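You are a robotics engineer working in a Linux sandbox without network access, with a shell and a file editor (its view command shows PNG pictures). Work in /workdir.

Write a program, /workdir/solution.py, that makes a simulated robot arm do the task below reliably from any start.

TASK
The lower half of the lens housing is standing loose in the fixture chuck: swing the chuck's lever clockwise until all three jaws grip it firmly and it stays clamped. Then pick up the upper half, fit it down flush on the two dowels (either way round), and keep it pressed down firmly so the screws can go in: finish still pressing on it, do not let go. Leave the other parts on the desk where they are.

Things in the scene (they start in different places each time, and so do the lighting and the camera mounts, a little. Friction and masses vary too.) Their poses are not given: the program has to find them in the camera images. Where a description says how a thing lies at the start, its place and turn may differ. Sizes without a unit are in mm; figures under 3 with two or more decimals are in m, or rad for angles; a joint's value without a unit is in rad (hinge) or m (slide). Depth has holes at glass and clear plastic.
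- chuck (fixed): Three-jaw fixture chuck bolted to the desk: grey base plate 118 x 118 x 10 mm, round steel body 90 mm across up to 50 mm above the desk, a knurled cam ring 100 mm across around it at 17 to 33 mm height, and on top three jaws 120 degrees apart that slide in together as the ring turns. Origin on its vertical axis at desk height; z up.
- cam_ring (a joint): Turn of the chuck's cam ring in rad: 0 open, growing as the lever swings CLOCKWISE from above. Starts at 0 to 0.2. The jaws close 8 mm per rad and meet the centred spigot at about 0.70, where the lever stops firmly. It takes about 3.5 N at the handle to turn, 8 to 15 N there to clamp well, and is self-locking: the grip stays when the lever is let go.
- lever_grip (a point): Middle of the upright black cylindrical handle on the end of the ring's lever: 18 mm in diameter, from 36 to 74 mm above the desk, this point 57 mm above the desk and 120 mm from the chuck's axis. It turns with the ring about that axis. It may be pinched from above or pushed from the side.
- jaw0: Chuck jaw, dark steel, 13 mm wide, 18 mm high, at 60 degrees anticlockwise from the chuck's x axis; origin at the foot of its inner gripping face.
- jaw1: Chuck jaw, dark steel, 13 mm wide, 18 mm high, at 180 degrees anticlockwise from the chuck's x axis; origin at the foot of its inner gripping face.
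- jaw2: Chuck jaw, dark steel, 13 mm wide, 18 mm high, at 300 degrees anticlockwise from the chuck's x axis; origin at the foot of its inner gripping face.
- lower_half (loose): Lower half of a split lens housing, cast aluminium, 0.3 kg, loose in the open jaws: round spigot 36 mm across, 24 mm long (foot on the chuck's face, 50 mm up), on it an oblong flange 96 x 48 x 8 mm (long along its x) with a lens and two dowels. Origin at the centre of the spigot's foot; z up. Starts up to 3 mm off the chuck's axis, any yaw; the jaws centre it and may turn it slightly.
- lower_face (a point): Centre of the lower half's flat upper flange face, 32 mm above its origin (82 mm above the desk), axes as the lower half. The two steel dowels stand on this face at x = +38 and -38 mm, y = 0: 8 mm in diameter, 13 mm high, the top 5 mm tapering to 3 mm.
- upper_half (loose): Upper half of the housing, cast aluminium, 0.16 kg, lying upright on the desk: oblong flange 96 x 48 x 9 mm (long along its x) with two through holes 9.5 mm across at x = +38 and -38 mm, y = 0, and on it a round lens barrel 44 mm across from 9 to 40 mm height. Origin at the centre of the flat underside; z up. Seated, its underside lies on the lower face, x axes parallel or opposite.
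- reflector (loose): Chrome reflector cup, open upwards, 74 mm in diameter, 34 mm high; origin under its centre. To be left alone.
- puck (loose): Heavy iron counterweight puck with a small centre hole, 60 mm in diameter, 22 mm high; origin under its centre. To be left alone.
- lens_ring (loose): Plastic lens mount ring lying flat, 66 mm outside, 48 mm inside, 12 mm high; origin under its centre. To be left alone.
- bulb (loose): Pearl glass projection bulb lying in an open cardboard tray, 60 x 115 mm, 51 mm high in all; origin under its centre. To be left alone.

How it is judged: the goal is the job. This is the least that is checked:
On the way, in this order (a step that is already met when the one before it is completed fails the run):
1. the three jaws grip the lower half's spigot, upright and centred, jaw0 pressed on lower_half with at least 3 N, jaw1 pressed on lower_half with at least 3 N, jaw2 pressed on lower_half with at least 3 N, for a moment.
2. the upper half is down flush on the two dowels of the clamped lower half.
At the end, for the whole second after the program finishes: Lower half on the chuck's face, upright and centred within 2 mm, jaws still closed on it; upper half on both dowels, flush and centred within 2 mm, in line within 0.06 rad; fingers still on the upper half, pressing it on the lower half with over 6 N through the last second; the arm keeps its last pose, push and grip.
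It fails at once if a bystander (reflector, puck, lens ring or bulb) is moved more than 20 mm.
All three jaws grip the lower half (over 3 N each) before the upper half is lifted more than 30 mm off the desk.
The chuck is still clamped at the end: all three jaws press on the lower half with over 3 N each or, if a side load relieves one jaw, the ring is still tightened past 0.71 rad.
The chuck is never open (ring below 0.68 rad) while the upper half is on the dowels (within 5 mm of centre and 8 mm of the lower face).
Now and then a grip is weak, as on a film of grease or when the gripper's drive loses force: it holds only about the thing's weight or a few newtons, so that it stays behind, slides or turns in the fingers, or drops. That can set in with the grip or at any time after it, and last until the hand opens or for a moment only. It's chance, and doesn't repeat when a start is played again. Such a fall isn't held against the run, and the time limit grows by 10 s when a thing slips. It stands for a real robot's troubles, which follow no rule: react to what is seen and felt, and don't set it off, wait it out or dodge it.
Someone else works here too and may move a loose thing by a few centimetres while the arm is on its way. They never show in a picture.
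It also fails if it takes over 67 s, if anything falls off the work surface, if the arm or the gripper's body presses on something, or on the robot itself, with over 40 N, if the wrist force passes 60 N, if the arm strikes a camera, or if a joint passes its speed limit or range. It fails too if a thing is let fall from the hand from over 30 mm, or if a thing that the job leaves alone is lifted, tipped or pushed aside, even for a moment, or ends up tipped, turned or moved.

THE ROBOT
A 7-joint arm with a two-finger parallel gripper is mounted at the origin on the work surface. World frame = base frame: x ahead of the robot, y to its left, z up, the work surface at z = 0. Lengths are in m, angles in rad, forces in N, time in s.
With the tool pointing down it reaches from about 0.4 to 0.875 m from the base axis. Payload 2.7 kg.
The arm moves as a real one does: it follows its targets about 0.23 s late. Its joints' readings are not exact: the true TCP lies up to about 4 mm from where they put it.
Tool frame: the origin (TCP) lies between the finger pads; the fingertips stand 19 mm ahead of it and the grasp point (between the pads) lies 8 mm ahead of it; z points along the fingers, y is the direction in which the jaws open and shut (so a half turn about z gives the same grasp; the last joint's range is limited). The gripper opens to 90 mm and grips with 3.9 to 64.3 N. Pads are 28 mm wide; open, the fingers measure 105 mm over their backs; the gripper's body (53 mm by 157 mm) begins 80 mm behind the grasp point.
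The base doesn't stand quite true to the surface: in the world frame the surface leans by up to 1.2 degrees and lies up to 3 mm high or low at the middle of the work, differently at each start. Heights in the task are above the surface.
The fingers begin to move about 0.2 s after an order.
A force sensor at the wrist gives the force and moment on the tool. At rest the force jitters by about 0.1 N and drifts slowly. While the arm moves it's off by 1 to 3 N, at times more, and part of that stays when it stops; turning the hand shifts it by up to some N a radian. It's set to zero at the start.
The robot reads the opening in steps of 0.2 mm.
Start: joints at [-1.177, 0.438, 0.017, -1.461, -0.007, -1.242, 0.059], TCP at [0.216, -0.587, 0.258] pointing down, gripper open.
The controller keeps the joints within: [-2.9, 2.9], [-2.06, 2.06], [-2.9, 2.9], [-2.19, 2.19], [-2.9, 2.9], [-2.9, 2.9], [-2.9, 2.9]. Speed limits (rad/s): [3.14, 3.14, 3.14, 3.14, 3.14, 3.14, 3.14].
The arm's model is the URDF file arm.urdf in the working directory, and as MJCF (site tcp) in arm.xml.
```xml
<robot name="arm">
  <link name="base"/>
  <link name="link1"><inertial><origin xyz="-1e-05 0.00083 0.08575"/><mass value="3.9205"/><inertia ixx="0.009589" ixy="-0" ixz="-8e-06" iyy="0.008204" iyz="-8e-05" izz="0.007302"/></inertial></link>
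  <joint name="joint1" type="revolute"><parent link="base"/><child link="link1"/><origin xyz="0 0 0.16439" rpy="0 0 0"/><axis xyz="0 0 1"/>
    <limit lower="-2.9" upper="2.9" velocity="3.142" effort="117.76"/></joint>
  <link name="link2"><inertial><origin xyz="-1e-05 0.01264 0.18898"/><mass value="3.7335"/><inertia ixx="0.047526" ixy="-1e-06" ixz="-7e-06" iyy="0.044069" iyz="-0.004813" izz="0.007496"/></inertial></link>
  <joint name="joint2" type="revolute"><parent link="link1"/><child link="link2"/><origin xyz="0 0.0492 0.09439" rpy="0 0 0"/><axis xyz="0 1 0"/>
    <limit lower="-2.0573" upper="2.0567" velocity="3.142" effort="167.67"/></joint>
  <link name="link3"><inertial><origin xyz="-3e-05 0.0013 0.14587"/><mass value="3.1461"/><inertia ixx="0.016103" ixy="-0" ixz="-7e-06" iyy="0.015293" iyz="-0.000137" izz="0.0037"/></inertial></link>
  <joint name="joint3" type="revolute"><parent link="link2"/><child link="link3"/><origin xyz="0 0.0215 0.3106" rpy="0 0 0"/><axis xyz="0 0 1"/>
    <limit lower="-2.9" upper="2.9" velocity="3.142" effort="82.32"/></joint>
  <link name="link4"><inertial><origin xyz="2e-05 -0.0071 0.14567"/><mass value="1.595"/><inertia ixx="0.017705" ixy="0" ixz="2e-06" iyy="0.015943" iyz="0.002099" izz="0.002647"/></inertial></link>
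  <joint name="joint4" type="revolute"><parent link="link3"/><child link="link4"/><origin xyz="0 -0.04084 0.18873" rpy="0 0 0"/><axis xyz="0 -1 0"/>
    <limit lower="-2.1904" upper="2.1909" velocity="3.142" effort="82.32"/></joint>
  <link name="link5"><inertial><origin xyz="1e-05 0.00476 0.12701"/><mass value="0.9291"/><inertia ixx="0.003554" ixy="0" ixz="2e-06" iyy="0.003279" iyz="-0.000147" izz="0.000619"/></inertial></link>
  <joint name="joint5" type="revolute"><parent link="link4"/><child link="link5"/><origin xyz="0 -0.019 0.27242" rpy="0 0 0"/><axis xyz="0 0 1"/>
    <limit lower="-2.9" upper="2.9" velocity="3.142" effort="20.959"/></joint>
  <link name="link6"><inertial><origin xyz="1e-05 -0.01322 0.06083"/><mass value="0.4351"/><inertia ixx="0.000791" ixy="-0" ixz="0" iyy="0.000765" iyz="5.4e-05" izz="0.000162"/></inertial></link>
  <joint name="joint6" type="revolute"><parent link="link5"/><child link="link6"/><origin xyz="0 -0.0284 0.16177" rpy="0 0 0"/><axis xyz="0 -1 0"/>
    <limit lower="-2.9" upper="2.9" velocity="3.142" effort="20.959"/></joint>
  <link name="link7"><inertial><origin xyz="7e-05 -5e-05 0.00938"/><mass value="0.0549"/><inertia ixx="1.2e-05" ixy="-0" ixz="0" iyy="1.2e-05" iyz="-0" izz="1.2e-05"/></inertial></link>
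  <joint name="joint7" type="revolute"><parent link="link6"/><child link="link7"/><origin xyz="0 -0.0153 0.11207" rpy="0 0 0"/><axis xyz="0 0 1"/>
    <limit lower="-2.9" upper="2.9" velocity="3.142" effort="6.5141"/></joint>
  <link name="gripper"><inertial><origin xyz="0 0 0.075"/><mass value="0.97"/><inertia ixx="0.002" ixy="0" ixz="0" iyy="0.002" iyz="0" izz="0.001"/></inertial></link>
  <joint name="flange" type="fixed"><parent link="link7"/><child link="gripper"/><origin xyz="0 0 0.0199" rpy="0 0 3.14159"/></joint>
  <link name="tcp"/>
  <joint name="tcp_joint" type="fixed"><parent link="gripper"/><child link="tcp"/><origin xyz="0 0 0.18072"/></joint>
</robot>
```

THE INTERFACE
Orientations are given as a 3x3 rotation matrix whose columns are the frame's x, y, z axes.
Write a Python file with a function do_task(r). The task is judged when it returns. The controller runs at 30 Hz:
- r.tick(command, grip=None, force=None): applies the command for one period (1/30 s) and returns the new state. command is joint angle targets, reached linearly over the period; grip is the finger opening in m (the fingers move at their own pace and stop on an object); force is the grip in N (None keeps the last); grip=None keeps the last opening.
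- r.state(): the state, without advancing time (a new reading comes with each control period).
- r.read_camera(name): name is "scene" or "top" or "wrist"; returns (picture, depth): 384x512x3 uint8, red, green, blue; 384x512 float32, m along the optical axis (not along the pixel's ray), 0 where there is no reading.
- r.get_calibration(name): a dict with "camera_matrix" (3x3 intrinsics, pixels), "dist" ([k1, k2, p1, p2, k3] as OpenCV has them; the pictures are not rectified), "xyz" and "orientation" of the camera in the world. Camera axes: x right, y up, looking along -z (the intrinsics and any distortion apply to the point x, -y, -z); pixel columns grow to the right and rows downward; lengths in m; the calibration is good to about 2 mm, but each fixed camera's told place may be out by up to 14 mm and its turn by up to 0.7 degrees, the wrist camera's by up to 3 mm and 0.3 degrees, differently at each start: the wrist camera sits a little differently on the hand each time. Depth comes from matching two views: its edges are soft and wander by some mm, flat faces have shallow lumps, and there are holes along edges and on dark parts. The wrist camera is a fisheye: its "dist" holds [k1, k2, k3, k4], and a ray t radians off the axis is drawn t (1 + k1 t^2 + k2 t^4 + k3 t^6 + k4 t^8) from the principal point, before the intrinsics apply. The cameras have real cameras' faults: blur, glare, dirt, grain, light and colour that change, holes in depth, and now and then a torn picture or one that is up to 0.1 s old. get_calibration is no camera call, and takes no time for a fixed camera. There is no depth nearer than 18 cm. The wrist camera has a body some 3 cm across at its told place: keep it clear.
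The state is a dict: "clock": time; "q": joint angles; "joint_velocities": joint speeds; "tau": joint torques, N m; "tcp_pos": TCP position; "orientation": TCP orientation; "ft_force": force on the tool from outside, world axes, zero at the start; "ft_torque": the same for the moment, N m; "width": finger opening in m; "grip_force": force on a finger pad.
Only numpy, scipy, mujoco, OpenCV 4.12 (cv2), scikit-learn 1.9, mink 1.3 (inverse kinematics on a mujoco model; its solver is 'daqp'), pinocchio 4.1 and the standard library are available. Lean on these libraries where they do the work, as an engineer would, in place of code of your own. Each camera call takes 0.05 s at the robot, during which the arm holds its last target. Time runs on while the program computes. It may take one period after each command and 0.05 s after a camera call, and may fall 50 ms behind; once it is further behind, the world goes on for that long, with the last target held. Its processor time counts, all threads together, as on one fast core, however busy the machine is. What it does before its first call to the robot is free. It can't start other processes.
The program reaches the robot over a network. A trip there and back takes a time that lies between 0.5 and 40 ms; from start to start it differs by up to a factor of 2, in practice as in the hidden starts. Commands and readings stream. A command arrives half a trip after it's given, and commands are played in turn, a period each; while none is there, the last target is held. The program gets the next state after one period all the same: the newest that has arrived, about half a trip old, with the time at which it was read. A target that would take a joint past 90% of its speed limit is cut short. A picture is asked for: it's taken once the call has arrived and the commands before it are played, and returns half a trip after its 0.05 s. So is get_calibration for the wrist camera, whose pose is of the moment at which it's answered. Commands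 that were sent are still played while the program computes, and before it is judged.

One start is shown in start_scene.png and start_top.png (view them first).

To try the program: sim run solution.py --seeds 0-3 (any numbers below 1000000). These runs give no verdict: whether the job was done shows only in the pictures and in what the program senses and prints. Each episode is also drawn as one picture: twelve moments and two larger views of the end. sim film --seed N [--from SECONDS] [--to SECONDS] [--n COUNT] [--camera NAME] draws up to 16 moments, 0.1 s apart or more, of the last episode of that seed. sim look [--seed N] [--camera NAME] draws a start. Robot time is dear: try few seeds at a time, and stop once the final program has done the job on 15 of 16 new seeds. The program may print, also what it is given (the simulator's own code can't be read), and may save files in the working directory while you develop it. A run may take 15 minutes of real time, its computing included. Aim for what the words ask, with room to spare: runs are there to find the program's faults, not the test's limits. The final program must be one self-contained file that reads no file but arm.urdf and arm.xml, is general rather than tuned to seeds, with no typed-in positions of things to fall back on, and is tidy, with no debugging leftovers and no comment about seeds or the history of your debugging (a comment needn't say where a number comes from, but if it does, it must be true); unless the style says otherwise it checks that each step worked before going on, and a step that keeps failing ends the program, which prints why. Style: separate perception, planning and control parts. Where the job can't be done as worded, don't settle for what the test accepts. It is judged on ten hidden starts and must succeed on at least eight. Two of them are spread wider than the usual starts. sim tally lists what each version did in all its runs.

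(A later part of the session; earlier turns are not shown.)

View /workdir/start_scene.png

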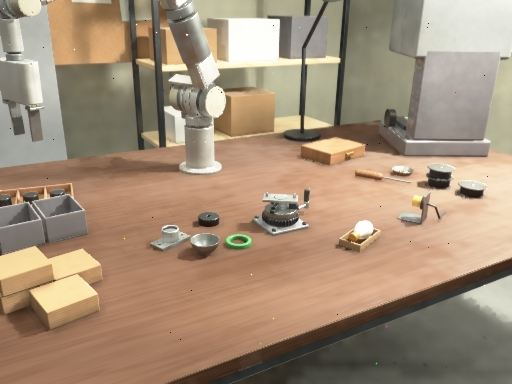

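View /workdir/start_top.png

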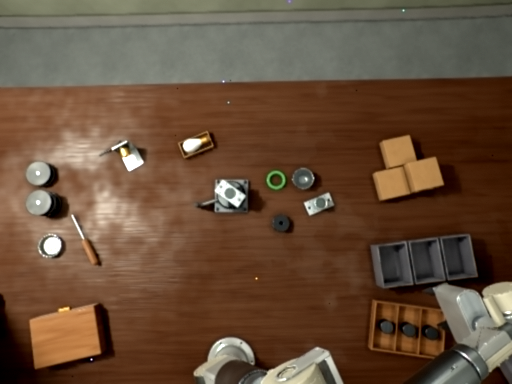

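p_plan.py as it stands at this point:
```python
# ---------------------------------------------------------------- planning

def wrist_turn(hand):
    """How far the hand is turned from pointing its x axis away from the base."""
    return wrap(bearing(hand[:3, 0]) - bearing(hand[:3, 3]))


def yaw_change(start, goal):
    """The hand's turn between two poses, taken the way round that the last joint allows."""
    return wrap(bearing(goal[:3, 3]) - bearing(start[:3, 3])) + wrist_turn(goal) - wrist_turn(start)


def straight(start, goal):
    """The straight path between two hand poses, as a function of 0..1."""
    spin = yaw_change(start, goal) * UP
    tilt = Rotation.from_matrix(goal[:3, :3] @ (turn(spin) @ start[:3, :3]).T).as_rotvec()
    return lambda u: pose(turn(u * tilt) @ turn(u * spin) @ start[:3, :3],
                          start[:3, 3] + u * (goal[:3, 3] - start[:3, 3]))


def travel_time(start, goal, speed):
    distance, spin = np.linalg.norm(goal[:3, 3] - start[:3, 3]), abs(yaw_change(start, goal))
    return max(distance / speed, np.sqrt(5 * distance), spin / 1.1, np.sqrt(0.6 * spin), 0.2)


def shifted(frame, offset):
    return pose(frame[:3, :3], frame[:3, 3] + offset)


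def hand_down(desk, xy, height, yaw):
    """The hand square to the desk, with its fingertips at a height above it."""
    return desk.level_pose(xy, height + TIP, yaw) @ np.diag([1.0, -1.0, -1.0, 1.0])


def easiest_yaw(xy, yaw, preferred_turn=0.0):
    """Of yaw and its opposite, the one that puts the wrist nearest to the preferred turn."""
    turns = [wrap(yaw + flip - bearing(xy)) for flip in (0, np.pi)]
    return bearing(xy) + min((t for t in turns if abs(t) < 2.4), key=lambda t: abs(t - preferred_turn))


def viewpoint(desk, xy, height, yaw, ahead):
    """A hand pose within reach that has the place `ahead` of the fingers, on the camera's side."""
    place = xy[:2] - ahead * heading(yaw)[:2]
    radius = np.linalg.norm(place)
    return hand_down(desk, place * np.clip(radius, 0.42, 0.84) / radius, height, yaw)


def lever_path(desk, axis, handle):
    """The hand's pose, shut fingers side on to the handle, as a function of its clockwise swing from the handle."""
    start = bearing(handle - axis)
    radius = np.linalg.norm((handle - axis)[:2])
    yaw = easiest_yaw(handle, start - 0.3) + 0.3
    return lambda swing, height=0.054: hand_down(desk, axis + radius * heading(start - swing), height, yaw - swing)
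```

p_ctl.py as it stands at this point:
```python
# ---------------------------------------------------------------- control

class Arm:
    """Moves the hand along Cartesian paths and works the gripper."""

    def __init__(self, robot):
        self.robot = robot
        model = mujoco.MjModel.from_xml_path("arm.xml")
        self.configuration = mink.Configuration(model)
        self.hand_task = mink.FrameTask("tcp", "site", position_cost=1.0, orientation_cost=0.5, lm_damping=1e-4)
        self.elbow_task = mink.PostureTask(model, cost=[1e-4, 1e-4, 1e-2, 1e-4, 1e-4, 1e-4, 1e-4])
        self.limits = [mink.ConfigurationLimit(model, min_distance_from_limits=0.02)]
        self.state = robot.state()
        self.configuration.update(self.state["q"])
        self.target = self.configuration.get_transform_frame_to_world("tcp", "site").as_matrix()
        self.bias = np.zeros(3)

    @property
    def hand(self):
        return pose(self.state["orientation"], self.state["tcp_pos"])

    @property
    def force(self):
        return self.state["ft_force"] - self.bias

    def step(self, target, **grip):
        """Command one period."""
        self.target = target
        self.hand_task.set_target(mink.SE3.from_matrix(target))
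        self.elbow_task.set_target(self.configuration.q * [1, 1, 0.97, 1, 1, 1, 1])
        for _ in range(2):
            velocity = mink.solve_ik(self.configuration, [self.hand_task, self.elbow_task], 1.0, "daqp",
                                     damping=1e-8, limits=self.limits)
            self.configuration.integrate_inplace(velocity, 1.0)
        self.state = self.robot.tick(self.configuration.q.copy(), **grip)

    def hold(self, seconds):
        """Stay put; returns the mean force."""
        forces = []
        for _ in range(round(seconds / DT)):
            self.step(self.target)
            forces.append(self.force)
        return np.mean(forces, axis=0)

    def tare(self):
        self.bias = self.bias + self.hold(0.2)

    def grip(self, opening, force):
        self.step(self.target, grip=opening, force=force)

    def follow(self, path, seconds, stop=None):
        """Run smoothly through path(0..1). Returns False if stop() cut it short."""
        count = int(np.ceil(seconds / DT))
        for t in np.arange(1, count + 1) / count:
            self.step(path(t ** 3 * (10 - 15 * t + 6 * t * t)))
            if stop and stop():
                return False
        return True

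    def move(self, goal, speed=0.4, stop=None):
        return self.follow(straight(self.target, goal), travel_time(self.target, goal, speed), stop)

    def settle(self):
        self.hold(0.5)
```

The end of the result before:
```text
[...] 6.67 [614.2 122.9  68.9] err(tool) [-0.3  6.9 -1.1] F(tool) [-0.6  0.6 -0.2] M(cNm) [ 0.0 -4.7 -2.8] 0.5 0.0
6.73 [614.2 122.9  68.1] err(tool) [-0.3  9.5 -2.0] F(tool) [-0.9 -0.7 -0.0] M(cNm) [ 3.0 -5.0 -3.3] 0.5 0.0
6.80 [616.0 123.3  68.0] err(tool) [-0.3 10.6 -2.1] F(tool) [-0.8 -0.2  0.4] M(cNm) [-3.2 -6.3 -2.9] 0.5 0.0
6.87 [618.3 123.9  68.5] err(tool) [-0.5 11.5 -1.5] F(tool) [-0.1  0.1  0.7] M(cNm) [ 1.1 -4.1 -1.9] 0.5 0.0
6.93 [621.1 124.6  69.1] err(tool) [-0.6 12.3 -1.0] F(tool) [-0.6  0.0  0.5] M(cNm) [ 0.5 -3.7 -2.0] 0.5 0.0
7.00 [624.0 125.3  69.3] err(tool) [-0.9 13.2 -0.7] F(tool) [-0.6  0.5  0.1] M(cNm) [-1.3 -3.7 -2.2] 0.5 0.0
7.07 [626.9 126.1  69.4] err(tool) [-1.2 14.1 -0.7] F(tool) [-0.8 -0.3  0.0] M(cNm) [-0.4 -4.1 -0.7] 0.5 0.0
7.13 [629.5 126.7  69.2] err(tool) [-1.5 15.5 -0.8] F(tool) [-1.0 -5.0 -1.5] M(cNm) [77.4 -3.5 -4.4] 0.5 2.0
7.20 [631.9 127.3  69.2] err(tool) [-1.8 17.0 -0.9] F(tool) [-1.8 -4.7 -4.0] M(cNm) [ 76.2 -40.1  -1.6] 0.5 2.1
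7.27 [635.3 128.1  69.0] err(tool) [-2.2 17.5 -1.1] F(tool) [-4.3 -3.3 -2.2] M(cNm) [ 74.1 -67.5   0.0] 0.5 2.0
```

```bash
cd /workdir; cat > p_plan.py <<'E'
# ---------------------------------------------------------------- planning

def wrist_turn(hand):
    """How far the hand is turned from pointing its x axis away from the base."""
    return wrap(bearing(hand[:3, 0]) - bearing(hand[:3, 3]))


def path_between(start, goal):
    """A path of hand poses as a function of 0..1. It bends round the base and keeps the wrist in range."""
    sweep = wrap(bearing(goal[:3, 3]) - bearing(start[:3, 3])) * UP
    spin = sweep + (wrist_turn(goal) - wrist_turn(start)) * UP
    tilt = Rotation.from_matrix(goal[:3, :3] @ (turn(spin) @ start[:3, :3]).T).as_rotvec()
    reach = turn(-sweep) @ goal[:3, 3] - start[:3, 3]
    return lambda u: pose(turn(u * tilt) @ turn(u * spin) @ start[:3, :3],
                          turn(u * sweep) @ (start[:3, 3] + u * reach))


def travel_time(start, goal):
    distance = np.linalg.norm(goal[:3, 3] - start[:3, 3])
    spin = abs(wrist_turn(goal) - wrist_turn(start))
    return max(distance / 0.4, np.sqrt(5 * distance), spin / 1.2, np.sqrt(0.6 * spin), 0.2)


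def shifted(frame, offset):
    return pose(frame[:3, :3], frame[:3, 3] + offset)


def hand_down(desk, xy, height, yaw):
    """The hand square to the desk, with its fingertips at a height above it."""
    return desk.level_pose(xy, height + TIP, yaw) @ HALF_TURN_X


def easiest_yaw(xy, yaw, preferred_turn=0.0):
    """Of yaw and its opposite, the one that puts the wrist nearest to the preferred turn."""
    turns = [wrap(yaw + flip - bearing(xy)) for flip in (0, np.pi)]
    return bearing(xy) + min((t for t in turns if abs(t) < 2.4), key=lambda t: abs(t - preferred_turn))


def viewpoint(desk, xy, height, yaw, ahead):
    """A hand pose within reach that has the place `ahead` of the fingers, on the camera's side."""
    place = xy[:2] - ahead * heading(yaw)[:2]
    radius = np.linalg.norm(place)
    return hand_down(desk, place * np.clip(radius, 0.40, 0.84) / radius, height, yaw)


class LeverSwing:
    """Hand poses in which the back of a shut finger pushes the handle round the chuck's axis."""
    STANDOFF = 0.135  # the hand trails the handle by this angle
    PUSH_HEIGHT = 0.057

    def __init__(self, desk, axis, handle):
        self.desk, self.axis = desk, axis
        self.start = bearing(handle - axis)
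        self.radius = np.linalg.norm((handle - axis)[:2])
        self.yaw = easiest_yaw(handle, self.start - 0.3) + 0.3

    def hand(self, swing, height=PUSH_HEIGHT):
        """The hand's pose when the handle has swung this far clockwise."""
        place = self.axis + self.radius * heading(self.start - swing + self.STANDOFF)
        return hand_down(self.desk, place, height, self.yaw - swing + self.STANDOFF / 2)

    def backwards(self, swing):
        return heading(self.start - swing + np.pi / 2)


def grasp_pose(upper, preferred_turn, tip_height):
    """Fingers either side of the barrel, over the ends of the flange, their tips at a height above it."""
    yaw = easiest_yaw(upper[:3, 3], bearing(upper[:3, 1]), preferred_turn)
    options = [upper @ pose(turn(side * np.pi / 2 * UP), (tip_height + TIP) * UP) @ HALF_TURN_X for side in (-1, 1)]
    return max(options, key=lambda hand: hand[:3, 0] @ heading(yaw))


def seat_pose(lower, in_hand, yaw):
    """The hand pose, nearest to a yaw, that puts the held upper half flush on the lower."""
    options = [lower @ pose(turn(flip * UP), UPPER_THICKNESS * UP) @ np.linalg.inv(in_hand) for flip in (0, np.pi)]
    return max(options, key=lambda hand: hand[:3, 0] @ heading(yaw))


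def misfit(lower, upper):
    """How far the upper half is from seated: sideways, upwards and in turn."""
    relative = np.linalg.inv(lower) @ upper
    return (np.hypot(*relative[:2, 3]), relative[2, 3] - UPPER_THICKNESS,
            abs(wrap(bearing(relative[:3, 0]), np.pi)))


E
cat > p_ctl.py <<'E'
# ---------------------------------------------------------------- control

class Arm:
    """Moves the hand, freely or until it feels a force, and works the gripper."""

    def __init__(self, robot):
        self.robot = robot
        model = mujoco.MjModel.from_xml_path("arm.xml")
        self.configuration = mink.Configuration(model)
        self.hand_task = mink.FrameTask("tcp", "site", position_cost=1.0, orientation_cost=0.5, lm_damping=1e-4)
        self.elbow_task = mink.PostureTask(model, cost=[1e-4, 1e-4, 1e-2, 1e-4, 1e-4, 1e-4, 1e-4])
        self.limits = [mink.ConfigurationLimit(model, min_distance_from_limits=0.01)]
        self.state = robot.state()
        self.configuration.update(self.state["q"])
        self.target = self.configuration.get_transform_frame_to_world("tcp", "site").as_matrix()
        self.bias = np.zeros(3)

    @property
    def hand(self):
        return pose(self.state["orientation"], self.state["tcp_pos"])

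    @property
    def opening(self):
        return self.state["width"]

    @property
    def force(self):
        return self.state["ft_force"] - self.bias

    def step(self, target, **grip):
        """Command a hand pose for one period, or for more if a joint would be too fast."""
        self.target, previous = target, self.configuration.q.copy()
        self.hand_task.set_target(mink.SE3.from_matrix(target))
        self.elbow_task.set_target(previous * [1, 1, 0.97, 1, 1, 1, 1])
        for _ in range(2):
            velocity = mink.solve_ik(self.configuration, [self.hand_task, self.elbow_task], 1.0, "daqp",
                                     damping=1e-8, limits=self.limits)
            self.configuration.integrate_inplace(velocity, 1.0)
        change = self.configuration.q - previous
        periods = int(np.abs(change).max() / JOINT_STEP) + 1
        for period in range(1, periods + 1):
            self.state = self.robot.tick(previous + change * period / periods, **grip)

    def hold(self, seconds):
        """Stay put; returns the mean force."""
        forces = []
        for _ in range(round(seconds / DT)):
            self.step(self.target)
            forces.append(self.force)
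        return np.mean(forces, axis=0)

    def settle(self):
        """Wait until the hand has caught up with its target and is still."""
        self.hold(0.3)
        for _ in range(8):
            before = self.state["tcp_pos"]
            self.hold(0.1)
            if np.linalg.norm(self.state["tcp_pos"] - before) < 0.0003:
                break

    def tare(self):
        self.bias = self.bias + self.hold(0.13)

    def grip(self, opening, force):
        self.step(self.target, grip=opening, force=force)

    def wait_for_fingers(self):
        self.hold(0.33)
        for _ in range(12):
            before = self.opening
            self.hold(0.1)
            if abs(self.opening - before) < 0.0003:
                break

    def follow(self, path, seconds, stop=None):
        """Run smoothly through path(0..1), unless stop() cuts it short."""
        count = int(np.ceil(seconds / DT))
        for t in np.arange(1, count + 1) / count:
            if stop and stop():
                break
            self.step(path(t ** 3 * (10 - 15 * t + 6 * t * t)))

    def move(self, goal, stop=None):
        self.follow(path_between(self.target, goal), travel_time(self.target, goal), stop)

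    def feel_down(self, distance, speed, force, give=0.0):
        """Advance along the fingers until something pushes back; returns whether it did.

        The hand yields to side loads at `give` m/s per N.
        """
        up = -self.target[:3, 2]
        for _ in range(int(np.ceil(distance / (speed * DT)))):
            push = self.force @ up
            if push > force:
                return True
            side = self.force - push * up
            load = np.linalg.norm(side)
            drift = give * side * max(load - 1.5, 0) / (load + 1e-9)
            self.step(shifted(self.target, (drift - speed * up) * DT))
        return False

    def press(self, force, distance):
        """Build up a steady push along the fingers within a distance; returns the push reached."""
        up, start = -self.target[:3, 2], self.target[:3, 3]
        for _ in range(round(5 / DT)):
            if abs(force - self.force @ up) < 2 and abs(force - self.hold(0.3) @ up) < 3:
                break
            if (start - self.target[:3, 3]) @ up > distance:
                break
            speed = np.clip(0.0004 * (force - self.force @ up), -0.006, 0.006)
            self.step(shifted(self.target, -speed * DT * up))
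        return self.hold(0.1) @ up

    def push_lever(self, lever, swing, free_swing, last_swing):
        """Swing the lever on, briskly up to free_swing, until it resists with the clamping force.

        Returns the swing that was commanded.
        """
        speed = 0.0
        while swing < last_swing:
            shortfall = CLAMP_FORCE - self.force @ lever.backwards(swing)
            if shortfall < 1 and CLAMP_FORCE - self.hold(0.3) @ lever.backwards(swing) < 1.5:
                return swing
            wanted = np.clip(0.002 * shortfall, 0.003, 0.018)
            if swing < free_swing and shortfall > 3:
                wanted = 0.045
            speed = min(wanted, speed + 0.12 * DT)
            swing += speed * DT / lever.radius
            self.step(lever.hand(swing))
        raise StepFailed("the lever met no stop")


E
cat > p_task.py <<'E'
# ---------------------------------------------------------------- the task

def attempt(what, step, tries, recover=None):
    """Run a step until it works, and give up with the last reason if it keeps failing."""
    for left in reversed(range(tries)):
        try:
            return step()
        except StepFailed as failure:
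            if not left:
                raise StepFailed(f"{what}: {failure}") from None
            print(f"Trying again ({what}): {failure}")
            if recover:
                recover()


class Job:
    """The steps of the task and what they learn of the scene."""

    def __init__(self, robot):
        self.cameras, self.arm = Cameras(robot), Arm(robot)
        self.desk = None
        self.axis = None  # foot of the chuck's axis
        self.lever_bearing = None
        self.lower = None  # pose of the lower half's face
        self.seat_yaw = None  # the hand's yaw over the chuck
        self.upper_guess = None  # (xy, yaw) where the upper half is thought to be
        self.in_hand = None  # pose of the upper half's face in the hand, while it is held
        self.picked_at = None  # hand pose in which it was gripped

    def run(self):
        attempt("surveying the desk", self.survey, 4)
        attempt("clamping the lower half", self.clamp, 3, self.rise)
        attempt("measuring the lower half", self.measure_lower, 2)
        attempt("fitting the upper half", self.assemble, 5, self.give_up_grip)

    def look(self, locate):
        """Come to rest and return locate(view, hand), with a new picture if one is no good."""
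        self.arm.settle()
        hand = (self.arm.hand, self.arm.opening)
        for last in (False, False, True):
            try:
                return locate(self.cameras.wrist(hand[0]), hand)
            except StepFailed:
                if last:
                    raise

    def rise(self):
        """Lift the empty hand straight up, clear of everything."""
        lift = CLEAR_HEIGHT + TIP - self.desk.height_of(self.arm.target[:3, 3])
        if lift > 0.005:
            self.arm.move(shifted(self.arm.target, lift * self.desk.normal))

    def survey(self):
        view = self.cameras.top()
        self.desk = Desk(view)
        workspace = Grid([0.5, 0.0], 0.6, 0.005)
        chuck_score, xy, _ = find_chuck(view, self.desk, workspace, 0.012)[0]
        upper_score, *self.upper_guess = find_upper_from_afar(view, self.desk, workspace, 1)[0]
        DBG('survey',chuck_score,xy,upper_score,self.upper_guess)
        if chuck_score < 0.35 or upper_score < 0.42:
            raise StepFailed("the chuck and the upper half are not both in the top picture")
        self.axis = self.desk.point(xy, 0)
        self.lever_bearing = find_lever(view, self.desk, self.axis)

    def see_chuck(self, view, hand):
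        desk = Desk(view)
        lower = locate_lower(view, desk, self.axis, hand)
        axis = desk.point(lower[:3, 3], 0)
        return desk, lower, axis, find_handle(view, desk, axis)

    def clamp(self):
        """Push the lever clockwise to its stop, and check that it was pushed hard and stays there."""
        arm = self.arm
        arm.grip(0.0, GRIP_FORCE)
        middle = self.axis + LEVER_RADIUS / 2 * heading(self.lever_bearing)
        arm.move(viewpoint(self.desk, middle, 0.19, easiest_yaw(middle, self.lever_bearing - 0.3) + 0.3, 0.07))
        self.desk, self.lower, self.axis, handle = self.look(self.see_chuck)
        lever = LeverSwing(self.desk, self.axis, handle)
        untouched = self.lever_start is None
        if untouched:
            self.lever_start = lever.start
        self.lever_bearing = lever.start
        swung = wrap(self.lever_start - lever.start)

        behind = -0.12
        arm.move(lever.hand(behind, HANDLE_TOP + 0.025))
        arm.move(lever.hand(behind))
        arm.settle()
        arm.tare()
        swing = arm.push_lever(lever, behind, 0.42 - swung, 0.95 - swung)
        pushing = arm.hold(0.13)
        arm.follow(lambda u: lever.hand(swing - 0.16 * u), 0.5)
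        arm.hold(0.3)
        force = (pushing - arm.hold(0.13)) @ lever.backwards(swing)
        arm.move(lever.hand(swing - 0.16, 0.17))

        handle = self.look(lambda view, _: find_handle(view, Desk(view), self.axis))
        self.lever_bearing = bearing(handle - self.axis)
        swung = wrap(self.lever_start - self.lever_bearing)
        DBG('clamp',swing,swung,force)
        if force < 9:
            raise StepFailed(f"the lever was pushed with only {force:.1f} N")
        if swung < 0.47 or wrap(lever.start - self.lever_bearing) < swing - 0.12:
            raise StepFailed(f"the lever stands only {swung:.2f} rad from where it began")
        print(f"Clamped: lever swung {swung:.2f} rad and pushed with {force:.1f} N")

    def measure_lower(self):
        """Measure the clamped half with the hand turned as it will be for fitting, so that camera errors cancel."""
        self.seat_yaw = easiest_yaw(self.axis, bearing(self.lower[:3, 1]))
        self.arm.grip(OPENING, GRIP_FORCE)
        self.arm.move(viewpoint(self.desk, self.axis, 0.14, self.seat_yaw, 0.05))
        self.lower = self.look(lambda view, hand: locate_lower(view, Desk(view), self.axis, hand))

    def assemble(self):
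        upper = self.pick()
        if not self.is_seated(upper):
            self.lift()
            self.carry()
            self.insert()
        self.press()

    def is_seated(self, upper):
        sideways, upwards, twist = misfit(self.lower, upper)
        DBG('misfit',sideways*1e3,upwards*1e3,twist)
        return sideways < 0.0035 and abs(upwards) < 0.003 and twist < 0.05

    def holding(self):
        return abs(self.arm.opening - 2 * BARREL_RADIUS) < 0.004

    def see_held(self):
        """Measure the upper half in the hand; returns how far it has slipped since last time (m, rad)."""
        if not self.holding():
            raise StepFailed("the upper half has dropped out of the fingers")
        before = self.in_hand
        self.in_hand = self.look(lambda view, hand: np.linalg.inv(hand[0]) @ locate_held(view, hand[0] @ before, hand))
        slip = np.linalg.inv(before) @ self.in_hand
        return abs(slip[2, 3]), Rotation.from_matrix(slip[:3, :3]).magnitude()

    def pick(self):
        """Home in on the upper half, looking again until it is right under the fingers, and grip its barrel."""
        arm = self.arm
        xy, yaw = self.upper_guess
        seat_turn = wrap(self.seat_yaw - bearing(self.axis))
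        arm.move(viewpoint(self.desk, xy, 0.15, easiest_yaw(xy, yaw + np.pi / 2, seat_turn), 0.02))
        for _ in range(5):
            upper = self.look(lambda view, hand: locate_upper(view, Desk(view), self.upper_guess[0], hand))
            self.upper_guess = upper[:2, 3], bearing(upper[:3, 0])
            hover = grasp_pose(upper, wrist_turn(arm.target), BARREL_HEIGHT + 0.010)
            error = hover[:3, 3] - arm.target[:3, 3]
            if np.linalg.norm(error) < 0.004 and angle_between(hover[:3, 0], arm.target[:3, 0]) < 0.1:
                break
            if np.hypot(*error[:2]) > 0.012:
                arm.move(shifted(hover, max(-error[2], 0) / 2 * UP))
            arm.move(hover)
        else:
            raise StepFailed("the upper half does not stay put")
        arm.tare()
        arm.move(hover)
        if arm.feel_down(0.016, 0.018, 6):
            raise StepFailed("the fingers met something beside the barrel")
        self.picked_at = grasp_pose(upper, wrist_turn(arm.target), TIP_GAP)
        arm.move(self.picked_at, stop=lambda: np.linalg.norm(arm.force) > 8)
        arm.hold(0.1)
        arm.grip(0.03, GRIP_FORCE)
        arm.wait_for_fingers()
        DBG('gripped',arm.opening,arm.state['grip_force'],arm.force)
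        if not self.holding():
            raise StepFailed("the fingers did not close on the barrel")
        self.in_hand = np.linalg.inv(arm.hand) @ upper
        return upper

    def lift(self):
        """Lift the upper half a little and see that it comes along."""
        self.arm.move(shifted(self.arm.target, 0.014 * self.desk.normal))
        slid, turned = self.see_held()
        DBG('lift',slid*1e3,turned,self.arm.state['grip_force'],self.arm.force)
        if slid > 0.004:
            raise StepFailed("the upper half slides in the fingers")

    def above_seat(self, gap):
        return shifted(seat_pose(self.lower, self.in_hand, self.seat_yaw), (DOWEL_HEIGHT + gap) * self.lower[:3, 2])

    def carry(self):
        arm, goal = self.arm, self.above_seat(CARRY_GAP)
        climb = max(self.desk.height_of(goal[:3, 3]) - self.desk.height_of(arm.target[:3, 3]), 0)
        for waypoint in (shifted(arm.target, climb * UP), goal):
            arm.move(waypoint, stop=lambda: not self.holding())
        slid, turned = self.see_held()
        DBG('carry',slid*1e3,turned,self.arm.state['grip_force'],self.arm.force)

    def insert(self):
        """Lower the holes over the dowels, giving way to their tapers, until the faces meet."""
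        arm = self.arm
        arm.tare()
        arm.move(self.above_seat(0.003))
        seat = seat_pose(self.lower, self.in_hand, self.seat_yaw)
        met = arm.feel_down(DOWEL_HEIGHT + 0.010, 0.010, 6, give=0.0005)
        arm.hold(0.2)
        DBG('insert',met,np.linalg.inv(seat)[:3,:3]@(arm.hand-seat)[:3,3]*1e3,arm.force)
        self.see_held()
        if not self.is_seated(arm.hand @ self.in_hand):
            raise StepFailed("the upper half did not go down on the dowels")

    def press(self):
        """Ease the grip so that the fingertips slide down onto the flange, and press through them."""
        arm = self.arm
        arm.grip(0.03, EASED_GRIP_FORCE)
        arm.hold(0.3)
        arm.press(PRESS_FORCE, 0.03)
        arm.grip(0.03, GRIP_FORCE / 2)
        arm.hold(0.3)
        push = arm.press(PRESS_FORCE, 0.005)
        self.see_held()
        if push < PRESS_FORCE - 6 or not self.is_seated(arm.hand @ self.in_hand):
            raise StepFailed("the upper half is not pressed flush")
        print(f"Done: the upper half is seated and pressed down with {push:.1f} N")

    def give_up_grip(self):
        """Set down whatever is still held, open the hand and get clear."""
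        arm = self.arm
        if self.in_hand is not None:
            self.upper_guess = arm.hand[:2, 3], bearing(arm.hand[:3, 1])
            if self.holding():
                arm.feel_down(0.12, 0.015, 5)
        self.in_hand = None
        arm.grip(OPENING, GRIP_FORCE)
        arm.wait_for_fingers()
        self.rise()


def do_task(r):
    try:
        Job(r).run()
    except StepFailed as failure:
        print(f"Stopped while {failure}")
E
sed -i 's/        self.lever_bearing = None/        self.lever_start = self.lever_bearing = None/' p_task.py
cat >> rec.py <<'E'
_rr=[None]
_inner2=do_task
def do_task(r): _rr[0]=r; _inner2(r)
def DBG(*a): print(f"[{_rr[0].state()['clock']:.1f}]",*[x if isinstance(x,(str,bool)) else (np.round(x,3) if not isinstance(x,(list,tuple)) else [np.round(y,3) for y in x]) for x in a])
E
cat > mk.sh <<'E'
cat p_head.py p_perc.py p_plan.py p_ctl.py p_task.py rec.py > dev.py
cat p_head.py p_perc.py p_plan.py p_ctl.py p_task.py | grep -v '^ *DBG(' > solution.py
E
sh mk.sh; sim run dev.py --seeds 0-3
```

```text
seed 0: ran (25.35 s, 2.55 s of it while the program computed)
  peaks (forces smoothed over 0.04 s; joint_speed as a share of its limit): {'wrist_N': 12.28, 'joint_speed': 0.68}
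  printed:
    [0.5] survey 0.811 [0.54 0.05] 0.93 [array([ 0.505, -0.225]), np.float64(2.88)]
    [3.3] lower 0.653 0.657 [525.988  44.912  83.079] 81.08
    [11.8] clamp 0.625 0.558 11.807
    Clamped: lever swung 0.56 rad and pushed with 11.8 N
    [14.7] lower 0.79 0.669 [526.191  47.393  82.399] 80.36
    [16.9] upper 0.742 0.281 [ 497.495 -226.428    7.992] 9.165
    [17.1] upper 0.776 0.281 [ 497.487 -226.463    7.861] 9.041
    [17.3] upper 0.761 0.302 [ 498.226 -227.475    7.793] 9.008
    Trying again (fitting the upper half): the upper half is not recognised
    [18.6] upper 0.673 0.311 [ 497.955 -227.677    7.894] 9.066
    [18.8] upper 0.764 0.283 [ 497.397 -226.799    8.007] 9.178
    [19.0] upper 0.734 0.307 [ 497.993 -227.725    7.822] 9.003
    Trying again (fitting the upper half): the upper half is not recognised
    [20.3] upper 0.741 0.262 [ 497.384 -226.835    7.843] 8.999
    [20.5] upper 0.697 0.286 [ 497.741 -227.47     7.91 ] 9.08
    [20.7] upper 0.666 0.276 [ 497.35  -226.726    7.854] 9.01
    Trying again (fitting the upper half): the upper half is not recognised
    [21.9] upper 0.76 0.261 [ 497.371 -226.72     7.925] 9.105
    [22.1] upper 0.769 0.304 [ 497.906 -227.723    7.968] 9.141
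    [22.4] upper 0.713 0.273 [ 497.332 -226.742    7.887] 9.05
    Trying again (fitting the upper half): the upper half is not recognised
    [23.7] upper 0.678 0.277 [ 497.43  -226.834    7.947] 9.109
    [23.9] upper 0.72 0.292 [ 497.316 -226.657    7.944] 9.09
    [24.0] upper 0.74 0.291 [ 497.338 -226.679    7.936] 9.077
    Stopped while fitting the upper half: the upper half is not recognised
    d/r_22086_9648.pkl
seed 1: ran (34.84 s, 1.12 s of it while the program computed)
  peaks (forces smoothed over 0.04 s; joint_speed as a share of its limit): {'wrist_N': 15.93, 'joint_speed': 0.69}
  printed:
    [0.7] survey 0.739 [0.64 0.13] 0.893 [array([ 0.685, -0.125]), np.float64(2.618)]
    [3.8] lower 0.534 0.947 [640.373 105.893  75.337] 82.188
    [13.2] clamp 0.76 0.659 12.92
    Clamped: lever swung 0.66 rad and pushed with 12.9 N
    [16.1] lower 0.814 0.94 [645.158 110.433  74.916] 81.615
    [18.3] upper 0.759 0.969 [ 696.013 -146.266    2.497] 10.021
    [20.2] upper 0.568 0.938 [ 695.902 -145.39     2.455] 9.914
    [22.5] gripped 0.043 50.0 [-0.128  0.168  1.196]
    [22.5] misfit 260.688 -81.885 1.193
    [23.7] held 0 0.89 0.003 [-0.566 -3.477 24.131]
    [23.7] lift 0.221 0.001 50.0 [ 1.300e-02  1.000e-03 -2.032e+00]
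    [26.6] held 0 0.774 0.004 [-0.767 -3.362 24.895]
    [26.6] carry 0.725 0.002 49.999 [ 0.424  0.261 -2.026]
    [29.1] insert True [-0.356 -0.662 -0.774] [-2.923 -1.786 13.234]
    [29.5] held 0 0.766 0.005 [-0.76  -3.304 24.804]
    [29.5] misfit 0.805 0.861 0.001
    [33.5] held 0 0.791 0.004 [-0.78  -3.296 20.672]
    [33.5] misfit 0.915 0.861 0.0
    Done: the upper half is seated and pressed down with 17.0 N
    d/r_22097_9653.pkl
seed 2: ran (32.06 s, 1.11 s of it while the program computed)
  peaks (forces smoothed over 0.04 s; joint_speed as a share of its limit): {'wrist_N': 17.52, 'joint_speed': 0.5}; upsets: ['upper_half was moved 19 mm at 15.3 s']
  printed:
    [0.7] survey 0.87 [ 0.6  -0.01] 0.866 [array([ 0.4  , -0.395]), np.float64(2.88)]
    [3.6] lower 0.69 0.863 [584.783 -15.743  76.388] 82.352
    [12.4] clamp 0.653 0.585 12.47
    Clamped: lever swung 0.58 rad and pushed with 12.5 N
    [14.2] lower 0.824 0.952 [583.478 -13.369  76.168] 81.992
    [16.6] upper 0.774 0.847 [ 404.464 -409.614   -1.856] 9.855
    [18.4] upper 0.566 0.819 [ 404.831 -409.251   -1.58 ] 9.747
    [20.6] gripped 0.043 50.0 [ 0.098 -0.052  1.199]
    [20.6] misfit 435.015 -82.787 0.349
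    [21.7] held 0 0.786 0.009 [ 0.438 -0.745 24.633]
    [21.7] lift 0.188 0.002 49.998 [ 0.123 -0.065 -1.567]
    [24.7] held 0 0.756 0.005 [ 0.335 -0.751 24.844]
    [24.7] carry 0.234 0.001 49.999 [ 0.246 -0.195 -1.535]
    [27.1] insert True [ 0.804  0.139 -0.779] [-3.34   0.454 14.461]
    [27.6] held 0 0.795 0.005 [ 0.232 -0.768 24.722]
    [27.6] misfit 0.891 0.765 0.002
    [30.7] held 0 0.818 0.007 [ 0.128 -0.755 21.792]
    [30.7] misfit 0.929 0.786 0.002
    Done: the upper half is seated and pressed down with 18.5 N
    d/r_22092_9650.pkl
seed 3: ran (33.09 s, 1.11 s of it while the program computed)
  peaks (forces smoothed over 0.04 s; joint_speed as a share of its limit): {'wrist_N': 18.04, 'joint_speed': 0.65}; upsets: ['upper_half was moved 25 mm at 1.9 s']
  printed:
    [0.6] survey 0.83 [0.575 0.055] 0.926 [array([ 0.42, -0.09]), np.float64(2.356)]
    [3.4] lower 0.843 0.944 [573.383  67.349  77.036] 81.408
    [12.7] clamp 0.77 0.706 12.346
    Clamped: lever swung 0.71 rad and pushed with 12.3 N
    [14.9] lower 0.832 0.899 [572.085  68.808  76.676] 81.427
    [16.8] upper 0.785 0.902 [402.915 -59.161   1.129] 9.271
    [18.8] upper 0.57 0.872 [403.35  -58.97    1.087] 8.965
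    [21.1] gripped 0.043 50.0 [-0.536 -0.969  2.284]
    [21.1] misfit 212.872 -81.099 0.706
    [22.1] held 0 0.824 0.008 [-5.0000e-03 -1.3060e+00  2.4595e+01]
    [22.1] lift 0.204 0.004 50.0 [ 0.028  0.226 -1.795]
    [25.0] held 0 0.854 0.005 [-1.2000e-02 -1.5190e+00  2.3895e+01]
    [25.0] carry 0.578 0.001 50.001 [ 0.051  0.254 -1.916]
    [27.4] insert True [ 0.798  0.141 -0.965] [-3.594  0.282 14.647]
    [27.9] held 0 0.886 0.012 [-0.075 -1.469 23.707]
    [28.0] misfit 1.15 0.995 0.002
    [31.7] held 0 0.881 0.014 [-0.994 -1.479 19.203]
    [31.7] misfit 1.131 0.958 0.003
    Done: the upper half is seated and pressed down with 18.0 N
    d/r_22092_9655.pkl
seed 0 drawn, picture: /workdir/pics/film_22_0.png
seed 1 drawn, picture: /workdir/pics/film_22_1.png
seed 2 drawn, picture: /workdir/pics/film_22_2.png
seed 3 drawn, picture: /workdir/pics/film_22_3.png
4 run
```

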